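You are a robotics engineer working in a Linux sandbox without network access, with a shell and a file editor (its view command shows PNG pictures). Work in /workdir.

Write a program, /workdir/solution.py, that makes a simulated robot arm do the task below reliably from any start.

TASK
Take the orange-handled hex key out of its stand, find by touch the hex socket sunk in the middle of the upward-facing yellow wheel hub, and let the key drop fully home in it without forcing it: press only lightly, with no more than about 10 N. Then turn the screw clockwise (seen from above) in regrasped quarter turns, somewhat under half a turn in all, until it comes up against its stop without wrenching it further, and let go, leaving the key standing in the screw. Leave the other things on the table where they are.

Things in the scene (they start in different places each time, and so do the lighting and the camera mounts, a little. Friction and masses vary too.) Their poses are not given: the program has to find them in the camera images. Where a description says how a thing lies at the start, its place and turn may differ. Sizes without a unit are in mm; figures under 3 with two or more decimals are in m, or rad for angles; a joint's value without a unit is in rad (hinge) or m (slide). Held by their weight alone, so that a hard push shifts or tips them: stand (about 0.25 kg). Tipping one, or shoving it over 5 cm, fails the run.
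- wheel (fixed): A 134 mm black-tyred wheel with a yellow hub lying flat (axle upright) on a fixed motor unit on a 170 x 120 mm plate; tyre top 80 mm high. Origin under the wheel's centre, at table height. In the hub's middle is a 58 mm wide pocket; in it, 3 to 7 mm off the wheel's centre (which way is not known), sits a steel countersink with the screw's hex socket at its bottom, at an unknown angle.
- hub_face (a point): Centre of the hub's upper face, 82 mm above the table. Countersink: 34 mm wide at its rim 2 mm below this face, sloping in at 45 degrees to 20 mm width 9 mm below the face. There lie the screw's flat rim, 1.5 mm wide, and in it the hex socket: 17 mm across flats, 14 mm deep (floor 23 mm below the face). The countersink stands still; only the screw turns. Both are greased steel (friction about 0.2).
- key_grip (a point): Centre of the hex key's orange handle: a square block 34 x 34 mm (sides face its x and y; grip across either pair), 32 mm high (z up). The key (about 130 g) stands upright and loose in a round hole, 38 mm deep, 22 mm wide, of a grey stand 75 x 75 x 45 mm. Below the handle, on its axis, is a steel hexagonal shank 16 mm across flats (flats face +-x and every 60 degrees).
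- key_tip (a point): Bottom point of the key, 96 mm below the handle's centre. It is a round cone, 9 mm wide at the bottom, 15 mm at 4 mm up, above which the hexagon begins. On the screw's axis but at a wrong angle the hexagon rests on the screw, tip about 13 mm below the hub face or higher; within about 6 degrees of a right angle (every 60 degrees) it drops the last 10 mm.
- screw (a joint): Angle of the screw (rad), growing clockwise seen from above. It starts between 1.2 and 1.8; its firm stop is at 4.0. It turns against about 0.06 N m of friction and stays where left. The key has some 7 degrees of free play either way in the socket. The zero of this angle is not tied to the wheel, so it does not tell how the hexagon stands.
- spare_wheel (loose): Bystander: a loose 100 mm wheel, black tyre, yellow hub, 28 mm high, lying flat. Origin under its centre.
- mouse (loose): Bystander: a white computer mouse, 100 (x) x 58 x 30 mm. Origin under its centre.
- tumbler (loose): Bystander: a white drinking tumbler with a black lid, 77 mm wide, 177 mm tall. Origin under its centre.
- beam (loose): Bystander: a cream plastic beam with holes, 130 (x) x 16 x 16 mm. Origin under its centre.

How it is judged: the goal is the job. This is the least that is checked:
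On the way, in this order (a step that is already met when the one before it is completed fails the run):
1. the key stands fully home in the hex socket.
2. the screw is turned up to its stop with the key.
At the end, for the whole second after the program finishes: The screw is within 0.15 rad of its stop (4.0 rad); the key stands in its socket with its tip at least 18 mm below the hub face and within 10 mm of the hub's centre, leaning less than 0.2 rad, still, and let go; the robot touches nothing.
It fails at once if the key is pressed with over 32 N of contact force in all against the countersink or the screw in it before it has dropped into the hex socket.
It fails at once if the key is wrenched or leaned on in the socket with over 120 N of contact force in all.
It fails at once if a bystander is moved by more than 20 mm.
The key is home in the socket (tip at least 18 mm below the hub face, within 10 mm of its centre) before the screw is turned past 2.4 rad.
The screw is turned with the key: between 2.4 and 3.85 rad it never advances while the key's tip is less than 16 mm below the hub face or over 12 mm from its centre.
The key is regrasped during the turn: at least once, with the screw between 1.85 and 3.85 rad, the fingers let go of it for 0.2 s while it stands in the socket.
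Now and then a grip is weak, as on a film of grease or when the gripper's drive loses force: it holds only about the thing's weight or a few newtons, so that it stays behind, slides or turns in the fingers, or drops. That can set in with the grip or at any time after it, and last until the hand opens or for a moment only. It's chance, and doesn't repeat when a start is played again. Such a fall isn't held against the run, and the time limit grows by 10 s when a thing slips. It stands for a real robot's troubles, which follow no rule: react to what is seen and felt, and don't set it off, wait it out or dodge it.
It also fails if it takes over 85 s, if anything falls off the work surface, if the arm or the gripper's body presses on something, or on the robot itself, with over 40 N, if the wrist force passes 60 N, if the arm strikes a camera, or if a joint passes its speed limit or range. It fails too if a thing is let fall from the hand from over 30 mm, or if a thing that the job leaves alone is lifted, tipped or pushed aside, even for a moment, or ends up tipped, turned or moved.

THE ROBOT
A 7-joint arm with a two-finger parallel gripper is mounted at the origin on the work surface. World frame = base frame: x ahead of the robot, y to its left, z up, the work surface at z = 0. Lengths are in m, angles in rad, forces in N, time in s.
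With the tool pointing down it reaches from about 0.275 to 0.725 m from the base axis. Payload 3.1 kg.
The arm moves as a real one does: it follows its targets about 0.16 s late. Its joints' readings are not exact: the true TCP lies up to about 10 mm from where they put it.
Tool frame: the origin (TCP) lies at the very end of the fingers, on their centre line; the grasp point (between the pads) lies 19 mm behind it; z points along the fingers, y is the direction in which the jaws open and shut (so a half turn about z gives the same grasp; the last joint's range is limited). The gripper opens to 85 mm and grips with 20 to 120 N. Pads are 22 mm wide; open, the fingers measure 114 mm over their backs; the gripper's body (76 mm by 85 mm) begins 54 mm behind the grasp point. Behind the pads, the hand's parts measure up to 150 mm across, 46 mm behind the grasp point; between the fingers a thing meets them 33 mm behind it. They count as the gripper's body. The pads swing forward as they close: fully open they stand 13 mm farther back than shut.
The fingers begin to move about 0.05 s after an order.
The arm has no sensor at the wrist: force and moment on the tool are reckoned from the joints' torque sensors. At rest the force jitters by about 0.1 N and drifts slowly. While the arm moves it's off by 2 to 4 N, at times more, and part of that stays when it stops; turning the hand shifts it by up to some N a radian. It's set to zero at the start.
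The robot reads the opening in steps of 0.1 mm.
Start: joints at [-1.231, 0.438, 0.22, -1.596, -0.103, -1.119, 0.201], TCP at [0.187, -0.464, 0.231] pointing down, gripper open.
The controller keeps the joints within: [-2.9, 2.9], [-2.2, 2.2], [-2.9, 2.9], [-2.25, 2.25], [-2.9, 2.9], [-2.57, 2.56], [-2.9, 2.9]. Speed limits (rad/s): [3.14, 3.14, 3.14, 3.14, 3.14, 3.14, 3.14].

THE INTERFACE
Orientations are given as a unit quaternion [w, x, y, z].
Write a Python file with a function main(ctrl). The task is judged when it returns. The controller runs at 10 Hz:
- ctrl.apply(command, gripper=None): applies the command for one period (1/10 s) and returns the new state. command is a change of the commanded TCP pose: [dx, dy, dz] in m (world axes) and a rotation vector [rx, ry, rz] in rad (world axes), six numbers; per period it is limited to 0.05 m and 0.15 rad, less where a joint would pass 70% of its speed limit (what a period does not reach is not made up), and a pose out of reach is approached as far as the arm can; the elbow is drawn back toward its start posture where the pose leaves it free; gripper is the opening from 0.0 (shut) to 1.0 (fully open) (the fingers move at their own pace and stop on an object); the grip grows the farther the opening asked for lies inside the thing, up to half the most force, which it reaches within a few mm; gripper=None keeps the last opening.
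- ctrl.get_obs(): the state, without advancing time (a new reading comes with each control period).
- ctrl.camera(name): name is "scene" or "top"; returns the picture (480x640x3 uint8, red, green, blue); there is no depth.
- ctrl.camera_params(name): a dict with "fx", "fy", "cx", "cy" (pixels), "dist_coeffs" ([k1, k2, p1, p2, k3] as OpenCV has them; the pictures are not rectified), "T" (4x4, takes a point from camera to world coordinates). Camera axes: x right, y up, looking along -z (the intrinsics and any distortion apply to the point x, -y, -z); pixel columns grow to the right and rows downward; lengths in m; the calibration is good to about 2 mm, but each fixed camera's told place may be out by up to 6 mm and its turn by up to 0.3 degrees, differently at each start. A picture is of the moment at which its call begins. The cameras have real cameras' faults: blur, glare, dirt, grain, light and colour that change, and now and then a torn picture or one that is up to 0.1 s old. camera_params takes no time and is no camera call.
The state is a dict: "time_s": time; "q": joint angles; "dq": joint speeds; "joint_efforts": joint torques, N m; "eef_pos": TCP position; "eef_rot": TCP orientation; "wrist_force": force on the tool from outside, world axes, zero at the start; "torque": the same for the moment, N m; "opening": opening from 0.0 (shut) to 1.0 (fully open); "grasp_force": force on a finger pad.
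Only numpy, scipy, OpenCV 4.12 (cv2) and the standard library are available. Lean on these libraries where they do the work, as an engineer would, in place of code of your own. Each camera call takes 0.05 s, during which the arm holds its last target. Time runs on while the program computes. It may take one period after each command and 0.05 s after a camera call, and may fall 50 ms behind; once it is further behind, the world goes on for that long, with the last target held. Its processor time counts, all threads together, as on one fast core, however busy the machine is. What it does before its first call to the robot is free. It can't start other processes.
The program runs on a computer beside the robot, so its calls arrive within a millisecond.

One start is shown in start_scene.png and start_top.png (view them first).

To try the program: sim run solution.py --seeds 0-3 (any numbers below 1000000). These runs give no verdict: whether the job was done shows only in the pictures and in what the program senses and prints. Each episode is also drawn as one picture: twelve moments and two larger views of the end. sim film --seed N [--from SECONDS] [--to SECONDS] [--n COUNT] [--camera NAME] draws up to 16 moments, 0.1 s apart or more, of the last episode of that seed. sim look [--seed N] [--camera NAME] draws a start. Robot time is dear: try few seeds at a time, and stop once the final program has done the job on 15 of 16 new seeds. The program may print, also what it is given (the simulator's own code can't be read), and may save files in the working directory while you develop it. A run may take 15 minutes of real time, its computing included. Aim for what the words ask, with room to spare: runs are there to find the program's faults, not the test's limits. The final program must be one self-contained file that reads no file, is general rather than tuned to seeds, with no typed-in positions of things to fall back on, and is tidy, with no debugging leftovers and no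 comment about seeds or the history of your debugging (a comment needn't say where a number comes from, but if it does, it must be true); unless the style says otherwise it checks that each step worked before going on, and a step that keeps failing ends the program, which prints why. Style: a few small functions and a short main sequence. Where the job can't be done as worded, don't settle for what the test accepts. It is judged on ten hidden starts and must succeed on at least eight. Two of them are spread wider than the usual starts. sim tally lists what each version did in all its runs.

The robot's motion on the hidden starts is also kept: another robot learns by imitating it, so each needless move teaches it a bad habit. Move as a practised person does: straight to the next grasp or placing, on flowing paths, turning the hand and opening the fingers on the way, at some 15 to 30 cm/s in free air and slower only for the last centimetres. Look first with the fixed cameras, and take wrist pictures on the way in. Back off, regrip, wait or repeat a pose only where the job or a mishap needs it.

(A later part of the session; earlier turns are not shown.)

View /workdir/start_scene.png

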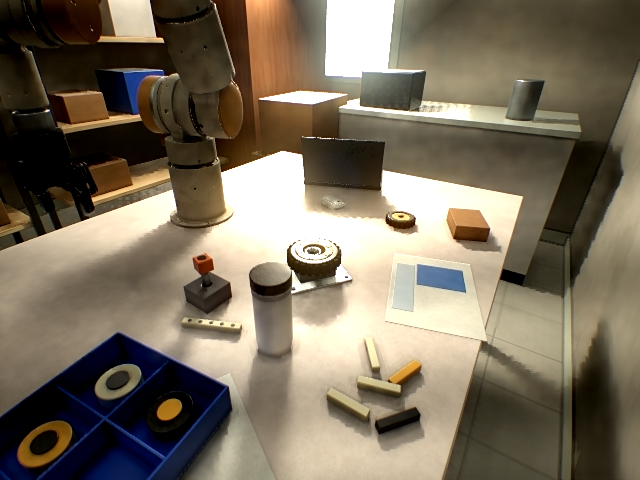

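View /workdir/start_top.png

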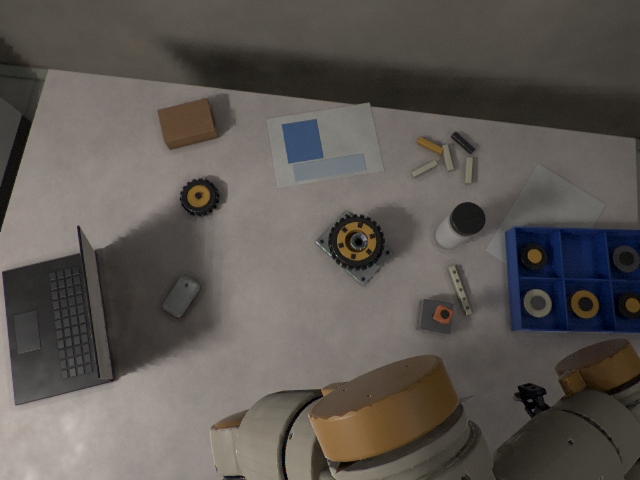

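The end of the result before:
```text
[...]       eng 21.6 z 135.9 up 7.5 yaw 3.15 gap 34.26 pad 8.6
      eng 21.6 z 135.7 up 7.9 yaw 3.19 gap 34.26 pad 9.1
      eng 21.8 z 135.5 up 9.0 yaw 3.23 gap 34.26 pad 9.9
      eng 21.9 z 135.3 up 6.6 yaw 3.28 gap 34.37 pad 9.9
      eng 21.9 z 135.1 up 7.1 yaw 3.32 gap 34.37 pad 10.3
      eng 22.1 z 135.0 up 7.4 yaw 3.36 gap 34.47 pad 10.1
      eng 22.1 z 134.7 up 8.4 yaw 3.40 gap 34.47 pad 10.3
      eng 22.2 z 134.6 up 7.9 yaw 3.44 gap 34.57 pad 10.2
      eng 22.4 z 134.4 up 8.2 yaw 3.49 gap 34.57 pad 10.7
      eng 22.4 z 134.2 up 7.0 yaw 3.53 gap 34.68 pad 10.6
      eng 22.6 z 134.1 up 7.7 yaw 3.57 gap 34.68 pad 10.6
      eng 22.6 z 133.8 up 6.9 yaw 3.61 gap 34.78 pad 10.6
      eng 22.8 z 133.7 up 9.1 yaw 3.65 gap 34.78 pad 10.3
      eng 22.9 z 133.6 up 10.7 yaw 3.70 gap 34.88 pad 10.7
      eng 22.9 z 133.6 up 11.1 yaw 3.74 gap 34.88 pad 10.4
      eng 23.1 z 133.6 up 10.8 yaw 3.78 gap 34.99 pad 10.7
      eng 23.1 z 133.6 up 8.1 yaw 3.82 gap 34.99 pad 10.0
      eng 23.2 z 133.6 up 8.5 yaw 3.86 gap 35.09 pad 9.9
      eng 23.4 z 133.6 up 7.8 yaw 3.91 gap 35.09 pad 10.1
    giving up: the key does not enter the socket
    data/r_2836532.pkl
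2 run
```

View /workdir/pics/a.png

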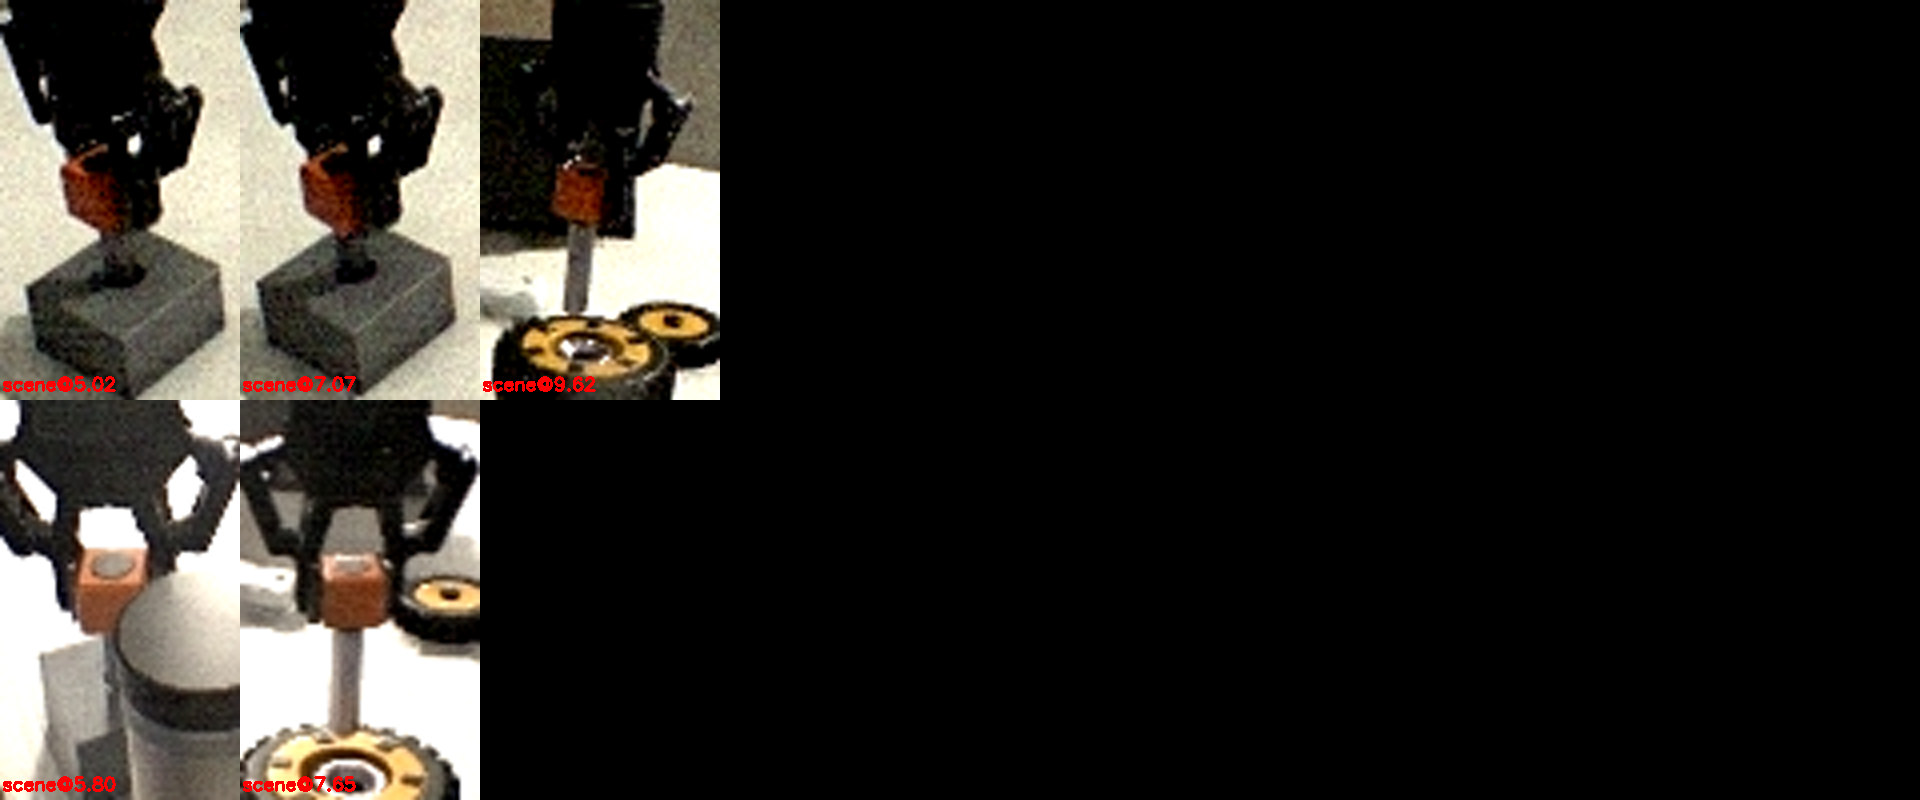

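```bash
cd /workdir; cat > gl.py <<'E'
import pickle,sys,numpy as np
from work import TIP_LOAD as H
log,*_=pickle.load(open(sys.argv[1],'rb'))
t0,t1,tr=map(float,sys.argv[2:5]);k=int(sys.argv[5]) if len(sys.argv)>5 else 1
W=np.array([np.r_[o['wrist_force'],o['torque']] for o in log]);t=np.array([o['time_s'] for o in log]);i0=np.searchsorted(t,tr)
f=lambda v,n=1:' '.join(('%%5.%df'%n)%x for x in np.ravel(v))
for i in range(0,len(log),k):
    o=log[i]
    if t0<=t[i]<=t1:
        w=W[:i+1];C=np.linalg.inv(np.cov((w[5:]-w[:-5]).T)+np.diag([.1]*3+[.015]*3)**2);l=np.linalg.solve(H.T@C@H,H.T@C@(W[i]-W[i0]))
        c,s=np.cos(o['yaw']),np.sin(o['yaw'])
        print('%.1f %-6s'%(t[i],o['tag'].split('/')[-1]),f(o['eef_pos']*1e3),'e',f((o['eef_pos']-o['pos'])*1e3),'yaw %.2f'%o['yaw'],'Sxy_hand',f([c*l[0]+s*l[1],-s*l[0]+c*l[1]]),'up %.1f Tz %.2f'%(l[2],l[3]),'g %.1f %.1f'%(o['opening']*85,o['grasp_force']))
E
python3 gl.py data/r_2836532.pkl 12 19 11.6 2; python3 gl.py data/r_2564866.pkl 15.7 25.5 15.2 2; python3 gl.py data/r_2564866.pkl 4.9 6.3 4.4
```

```text
12.1 tap    641.2 -68.3 151.9 e   0.6   0.5   1.1 yaw 2.13 Sxy_hand   0.1  -0.9 up 1.1 Tz 0.06 g 33.2 59.8
12.2 tap    641.5 -68.2 151.3 e   0.9   0.6   1.3 yaw 2.13 Sxy_hand   0.3  -1.4 up 1.9 Tz -0.00 g 33.2 60.0
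12.4 tap    641.8 -68.0 150.8 e   1.1   0.8  -0.2 yaw 2.13 Sxy_hand  -0.0  -3.2 up 4.3 Tz 0.05 g 33.2 60.3
12.7 engage 641.5 -68.0 150.7 e   0.6   0.6  -0.3 yaw 2.13 Sxy_hand  -0.1  -2.8 up 3.7 Tz -0.02 g 34.0 13.5
12.8 engage 641.7 -68.2 151.0 e   0.4   0.2  -0.0 yaw 2.13 Sxy_hand   0.4  -1.1 up 0.4 Tz 0.02 g 34.1 8.3
13.1 engage 641.6 -68.2 151.1 e   0.1   0.1   0.8 yaw 2.13 Sxy_hand   0.3  -0.3 up 0.6 Tz -0.05 g 34.1 7.0
13.2 engage 641.7 -67.9 150.4 e   0.2   0.3   1.6 yaw 2.13 Sxy_hand   0.3  -2.1 up 2.6 Tz 0.01 g 34.2 7.8
13.4 engage 641.6 -67.6 149.8 e   0.1   0.7   1.7 yaw 2.12 Sxy_hand   1.0  -3.6 up 5.7 Tz -0.06 g 34.2 8.8
13.7 engage 641.9 -67.4 149.6 e   0.4   0.8   1.4 yaw 2.05 Sxy_hand   1.4  -3.8 up 11.8 Tz -0.09 g 34.3 8.0
13.8 engage 642.3 -67.1 149.6 e   0.8   1.1   1.0 yaw 1.96 Sxy_hand   1.5  -4.7 up 8.8 Tz -0.06 g 34.3 8.1
14.1 engage 642.6 -66.9 149.7 e   1.1   1.4   1.4 yaw 1.88 Sxy_hand   2.2  -4.7 up 7.3 Tz -0.02 g 34.3 8.2
14.2 engage 642.9 -66.8 149.6 e   1.4   1.5   1.8 yaw 1.79 Sxy_hand   3.3  -5.1 up 9.1 Tz 0.07 g 34.4 9.4
14.4 engage 643.2 -66.8 149.6 e   1.7   1.5   1.7 yaw 1.71 Sxy_hand   2.6  -5.6 up 9.8 Tz -0.08 g 34.5 9.6
14.7 engage 643.4 -66.8 149.6 e   1.9   1.4   1.8 yaw 1.63 Sxy_hand   2.5  -6.2 up 9.5 Tz -0.07 g 34.5 9.7
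14.8 engage 643.6 -67.0 149.6 e   2.1   1.3   1.8 yaw 1.54 Sxy_hand   2.7  -5.6 up 9.3 Tz -0.12 g 34.6 9.8
15.1 engage 643.8 -67.2 149.6 e   2.3   1.1   2.0 yaw 1.46 Sxy_hand   3.5  -5.3 up 9.0 Tz -0.02 g 34.7 10.0
15.2 engage 643.9 -67.5 149.6 e   2.4   0.8   1.9 yaw 1.37 Sxy_hand   2.8  -5.6 up 10.2 Tz -0.08 g 34.8 10.0
15.4 engage 644.0 -67.7 149.6 e   2.5   0.6   1.8 yaw 1.29 Sxy_hand   3.6  -4.7 up 8.3 Tz 0.04 g 34.9 9.5
15.7 engage 644.0 -67.9 149.6 e   2.5   0.4   2.1 yaw 1.21 Sxy_hand   2.4  -4.0 up 9.1 Tz -0.22 g 35.0 8.9
15.8 engage 643.9 -68.2 149.5 e   2.4   0.1   2.0 yaw 1.12 Sxy_hand   3.7  -3.1 up 10.5 Tz 0.16 g 35.0 9.1
16.1 engage 643.9 -68.4 149.5 e   2.4  -0.1   1.7 yaw 1.04 Sxy_hand   2.3  -2.3 up 9.1 Tz -0.15 g 35.1 8.1
16.2 engage 643.9 -68.5 149.5 e   2.4  -0.3   1.8 yaw 0.95 Sxy_hand   1.9  -2.2 up 9.1 Tz -0.09 g 35.1 7.7
16.4 engage 643.9 -68.7 149.4 e   2.4  -0.4   1.8 yaw 0.87 Sxy_hand   1.4  -2.7 up 9.9 Tz -0.06 g 35.1 7.5
16.6 engage 643.9 -68.9 149.3 e   2.4  -0.6   1.7 yaw 0.79 Sxy_hand   2.3  -1.6 up 8.9 Tz 0.14 g 35.2 7.1
16.9 engage 643.9 -69.1 149.3 e   2.4  -0.8   1.9 yaw 0.70 Sxy_hand   1.4  -1.9 up 9.4 Tz -0.06 g 35.2 7.2
17.1 engage 643.8 -69.3 149.2 e   2.3  -1.0   1.8 yaw 0.62 Sxy_hand   2.1  -1.2 up 9.8 Tz 0.20 g 35.2 7.2
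17.2 engage 643.9 -69.4 149.2 e   2.4  -1.1   1.7 yaw 0.53 Sxy_hand   1.9  -1.1 up 8.3 Tz 0.04 g 35.2 7.3
17.4 engage 643.8 -69.5 149.0 e   2.3  -1.2   1.9 yaw 0.45 Sxy_hand   1.4  -1.6 up 9.5 Tz -0.00 g 35.2 7.2
17.6 engage 642.7 -69.5 147.4 e   1.2  -1.3   1.0 yaw 0.40 Sxy_hand   1.8  -1.5 up -1.2 Tz 0.22 g 35.3 8.4
17.9 engage 642.9 -69.1 147.2 e   1.4  -0.9   2.2 yaw 0.37 Sxy_hand   1.8  -2.3 up 0.2 Tz 0.27 g 35.3 8.3
18.1 engage 643.1 -67.2 146.4 e   1.6   1.1   2.4 yaw 0.35 Sxy_hand   2.2  -5.7 up 3.6 Tz 0.35 g 35.4 13.1
18.2 engage 643.0 -66.7 145.2 e   1.5   1.6   1.8 yaw 0.28 Sxy_hand   1.5  -6.1 up 7.6 Tz 0.01 g 35.6 12.1
18.4 engage 642.8 -66.4 145.0 e   1.3   1.9   2.1 yaw 0.19 Sxy_hand   1.7  -3.3 up 6.5 Tz 0.38 g 35.7 9.8
18.6 engage 642.0 -66.9 144.8 e   0.5   1.4   2.4 yaw 0.11 Sxy_hand   0.5   0.3 up 4.7 Tz 0.38 g 35.7 5.4
18.9 engage 640.3 -67.3 143.2 e  -1.2   0.9   1.2 yaw 0.03 Sxy_hand  -1.1   3.1 up 2.5 Tz 0.63 g 35.7 2.4
15.7 tap    572.6 156.2 151.1 e   1.2   1.0   1.5 yaw 1.42 Sxy_hand   2.3  -1.4 up 2.5 Tz 0.04 g 33.2 59.9
15.9 tap    572.6 156.5 150.4 e   1.1   1.3  -0.3 yaw 1.42 Sxy_hand   4.6  -1.6 up 4.6 Tz -0.05 g 33.2 60.2
16.1 engage 572.1 155.3 150.3 e   0.3  -0.4  -0.5 yaw 1.42 Sxy_hand   1.3  -0.8 up 0.8 Tz -0.04 g 33.7 5.7
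16.3 engage 571.4 154.9 150.2 e  -1.4  -1.6  -0.5 yaw 1.42 Sxy_hand   1.3  -1.6 up 1.6 Tz 0.06 g 33.7 5.8
16.5 engage 572.2 155.4 150.3 e  -1.1  -1.5   0.2 yaw 1.42 Sxy_hand  -0.7  -2.2 up 0.3 Tz 0.32 g 33.7 5.7
16.7 engage 572.8 155.8 150.0 e  -0.5  -1.0   1.3 yaw 1.42 Sxy_hand   0.1  -1.6 up 4.0 Tz 0.06 g 33.7 6.8
16.9 engage 572.9 156.8 149.5 e  -0.4  -0.1   1.3 yaw 1.38 Sxy_hand  -0.6  -2.4 up 7.7 Tz 0.17 g 33.7 7.3
17.1 engage 572.9 157.6 149.0 e  -0.4   0.7   1.3 yaw 1.29 Sxy_hand  -0.1  -1.5 up 5.4 Tz 0.13 g 33.7 7.1
17.3 engage 573.1 157.7 148.2 e  -0.2   0.8   1.3 yaw 1.24 Sxy_hand   0.9  -2.3 up 4.8 Tz 0.03 g 33.7 7.1
17.5 engage 573.3 157.5 147.5 e   0.0   0.6   1.1 yaw 1.17 Sxy_hand   0.7  -2.3 up 7.7 Tz 0.14 g 33.7 7.4
17.7 engage 573.6 157.5 147.2 e   0.3   0.6   1.2 yaw 1.09 Sxy_hand   0.8  -2.6 up 8.2 Tz 0.18 g 33.7 7.5
17.9 engage 573.9 157.3 147.0 e   0.6   0.4   1.3 yaw 1.00 Sxy_hand   1.6  -3.0 up 7.6 Tz 0.10 g 33.7 6.5
18.1 engage 574.1 157.2 146.8 e   0.9   0.3   1.4 yaw 0.92 Sxy_hand   0.4  -2.9 up 8.5 Tz 0.25 g 33.7 6.5
18.3 engage 574.4 157.0 146.7 e   1.1   0.1   1.4 yaw 0.83 Sxy_hand   1.8  -2.5 up 10.5 Tz 0.02 g 33.8 6.9
18.5 engage 574.6 156.8 146.7 e   1.3  -0.0   1.0 yaw 0.75 Sxy_hand   1.3  -3.2 up 9.0 Tz 0.17 g 33.8 7.1
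18.7 engage 574.8 156.7 146.7 e   1.5  -0.2   1.3 yaw 0.67 Sxy_hand   1.3  -3.0 up 8.4 Tz 0.01 g 33.8 7.0
18.9 engage 574.9 156.5 146.6 e   1.7  -0.4   1.5 yaw 0.58 Sxy_hand   1.6  -3.0 up 9.6 Tz 0.06 g 33.8 7.8
19.1 engage 575.1 156.3 146.5 e   1.8  -0.5   1.2 yaw 0.50 Sxy_hand   1.0  -2.8 up 9.7 Tz -0.03 g 34.0 8.0
19.3 engage 575.2 156.2 146.5 e   1.9  -0.7   1.2 yaw 0.41 Sxy_hand   1.3  -3.5 up 9.1 Tz -0.04 g 34.0 8.1
19.5 engage 575.3 156.0 146.4 e   2.0  -0.9   1.1 yaw 0.33 Sxy_hand   1.4  -4.2 up 9.2 Tz -0.01 g 34.0 8.6
19.7 engage 575.3 155.9 146.3 e   2.0  -1.0   1.1 yaw 0.25 Sxy_hand   1.9  -3.4 up 9.5 Tz -0.22 g 34.1 8.9
19.9 engage 575.4 155.8 146.3 e   2.1  -1.1   1.0 yaw 0.16 Sxy_hand   0.9  -3.9 up 8.9 Tz -0.13 g 34.1 8.9
20.1 engage 575.4 155.7 146.2 e   2.1  -1.2   1.0 yaw 0.08 Sxy_hand   0.8  -2.7 up 9.8 Tz -0.34 g 34.2 9.2
20.3 engage 575.4 155.6 146.1 e   2.1  -1.3   0.9 yaw -0.01 Sxy_hand  -0.0  -3.0 up 9.3 Tz -0.18 g 34.3 9.7
20.5 engage 575.4 155.5 146.0 e   2.1  -1.3   1.1 yaw -0.09 Sxy_hand   1.5  -2.7 up 8.3 Tz -0.61 g 34.4 9.6
20.7 engage 575.3 155.6 145.8 e   2.1  -1.3   1.0 yaw -0.17 Sxy_hand   0.6  -4.2 up 11.8 Tz -0.10 g 34.4 10.3
20.9 engage 575.1 155.6 145.9 e   1.8  -1.3   0.5 yaw -0.26 Sxy_hand   0.6  -2.7 up 8.4 Tz -0.38 g 34.5 9.6
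21.1 engage 574.9 155.6 145.8 e   1.6  -1.3   0.7 yaw -0.34 Sxy_hand   1.3  -2.5 up 8.4 Tz -0.70 g 34.6 9.6
21.3 engage 574.8 155.7 145.7 e   1.6  -1.2   0.8 yaw -0.43 Sxy_hand   1.0  -1.2 up 9.0 Tz -0.77 g 34.7 9.6
21.5 engage 574.7 155.8 145.6 e   1.5  -1.1   0.6 yaw -0.51 Sxy_hand   0.6  -1.3 up 9.6 Tz -0.93 g 34.8 9.4
21.7 engage 574.6 155.9 145.5 e   1.3  -1.0   0.4 yaw -0.59 Sxy_hand  -0.1  -0.7 up 8.5 Tz -0.86 g 34.8 8.9
21.9 engage 574.4 156.1 145.4 e   1.1  -0.7   0.7 yaw -0.68 Sxy_hand  -0.9  -0.2 up 7.7 Tz -0.88 g 34.9 8.7
22.1 engage 574.3 156.4 145.2 e   1.0  -0.5   0.9 yaw -0.76 Sxy_hand  -1.8   0.1 up 10.4 Tz -0.82 g 35.0 8.7
22.3 engage 574.3 156.6 145.1 e   1.0  -0.3   0.4 yaw -0.85 Sxy_hand  -1.4   0.3 up 11.4 Tz -0.94 g 35.0 8.3
22.5 engage 574.2 156.8 145.1 e   0.9  -0.1  -0.1 yaw -0.93 Sxy_hand  -1.5  -0.5 up 7.4 Tz -0.86 g 35.0 7.8
22.7 engage 574.1 157.1 145.0 e   0.8   0.3   0.4 yaw -1.01 Sxy_hand  -1.8   1.2 up 7.0 Tz -1.11 g 35.1 7.0
22.9 engage 574.0 157.3 144.8 e   0.7   0.5   0.7 yaw -1.10 Sxy_hand  -2.2   0.8 up 8.6 Tz -1.11 g 35.1 6.4
23.1 engage 573.9 157.6 144.6 e   0.7   0.8   0.5 yaw -1.18 Sxy_hand  -3.5   1.3 up 9.4 Tz -1.06 g 35.1 5.2
23.3 engage 573.6 158.1 144.2 e   0.3   1.2   0.1 yaw -1.27 Sxy_hand  -4.9   1.5 up 7.6 Tz -1.05 g 35.0 3.8
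23.5 engage 573.7 158.0 144.1 e   0.4   1.1   0.6 yaw -1.35 Sxy_hand  -4.3   2.1 up 8.0 Tz -1.24 g 34.9 4.4
23.7 engage 573.2 158.2 143.5 e  -0.1   1.4   0.4 yaw -1.43 Sxy_hand  -4.7   1.1 up 6.9 Tz -1.09 g 34.7 3.2
23.9 engage 572.8 158.1 142.9 e  -0.5   1.3   0.3 yaw -1.52 Sxy_hand  -5.0   2.1 up 8.1 Tz -1.33 g 34.5 3.0
24.1 engage 572.4 158.1 142.4 e  -0.9   1.2   0.3 yaw -1.60 Sxy_hand  -4.7   1.0 up 7.7 Tz -1.30 g 34.3 3.1
24.3 engage 572.3 158.2 142.1 e  -1.0   1.4   0.3 yaw -1.69 Sxy_hand  -6.1   0.9 up 7.3 Tz -1.28 g 34.2 4.0
24.5 engage 572.5 158.1 141.9 e  -0.8   1.2   0.6 yaw -1.77 Sxy_hand  -5.9   1.2 up 6.3 Tz -1.31 g 34.1 4.8
24.7 engage 572.5 158.2 141.0 e  -0.8   1.4   0.5 yaw -1.82 Sxy_hand  -6.1   1.8 up 6.0 Tz -1.42 g 33.8 5.5
24.9 engage 573.2 158.8 140.8 e  -0.1   1.9   0.8 yaw -1.89 Sxy_hand  -5.2   1.1 up 3.2 Tz -1.35 g 33.7 6.3
25.1 engage 573.8 160.2 140.4 e   0.5   3.3   1.0 yaw -1.93 Sxy_hand  -5.5   2.3 up 10.1 Tz -1.60 g 33.7 7.1
25.3 engage 574.0 160.1 139.2 e   0.7   3.3  -0.1 yaw -2.02 Sxy_hand  -6.0   2.8 up 2.6 Tz -1.34 g 33.7 7.0
5.0 close_on_key 459.3 -295.9  87.8 e   0.4  -0.0   0.8 yaw 1.42 Sxy_hand  -1.0  -0.5 up 4.2 Tz 0.17 g 34.0 60.2
5.1 glide  459.1 -295.5  87.2 e   0.2   0.4  -4.3 yaw 1.42 Sxy_hand  -0.4  -0.5 up -0.1 Tz 0.07 g 33.7 11.0
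5.2 glide  459.7 -295.1  87.9 e   0.8   0.8  -3.0 yaw 1.42 Sxy_hand  -0.8   0.1 up -0.5 Tz 0.10 g 33.7 6.4
5.3 glide  459.5 -295.1  88.9 e   0.6   0.8  -0.8 yaw 1.42 Sxy_hand  -1.0  -0.6 up -1.3 Tz 0.20 g 33.1 62.0
5.4 glide  459.2 -295.2  89.3 e   0.3   0.6   1.0 yaw 1.42 Sxy_hand  -0.7  -0.8 up -1.4 Tz 0.23 g 33.1 62.0
5.5 glide  459.0 -295.5  89.8 e   0.0   0.3   2.5 yaw 1.42 Sxy_hand  -1.8  -0.9 up -1.2 Tz 0.41 g 33.1 62.0
5.6 glide  458.7 -295.7  89.7 e  -0.3   0.2   2.7 yaw 1.42 Sxy_hand  -2.3  -1.1 up -0.9 Tz 0.46 g 33.1 62.0
5.7 hold   458.2 -295.4  88.5 e  -0.7   0.4   1.5 yaw 1.42 Sxy_hand  -1.9  -0.9 up 0.7 Tz 0.43 g 39.0 0.0
5.8 hold   458.7 -295.5  87.9 e  -0.2   0.4   0.9 yaw 1.42 Sxy_hand  -2.2  -0.6 up 0.5 Tz 0.41 g 53.7 0.0
5.9 hold   458.9 -295.5  87.6 e  -0.0   0.4   0.6 yaw 1.42 Sxy_hand  -1.8  -0.5 up 0.2 Tz 0.35 g 68.1 0.0
6.0 glide  459.0 -295.5  87.5 e   0.0   0.4   0.5 yaw 1.42 Sxy_hand  -1.2  -0.4 up 0.4 Tz 0.25 g 71.9 0.0
6.1 glide  459.0 -295.4  87.4 e   0.1   0.4   0.4 yaw 1.42 Sxy_hand  -1.4  -0.7 up 0.6 Tz 0.29 g 72.0 0.0
6.2 glide  459.0 -295.4  87.3 e   0.1   0.4   0.3 yaw 1.42 Sxy_hand  -1.4  -0.6 up 0.5 Tz 0.27 g 72.0 0.0
```

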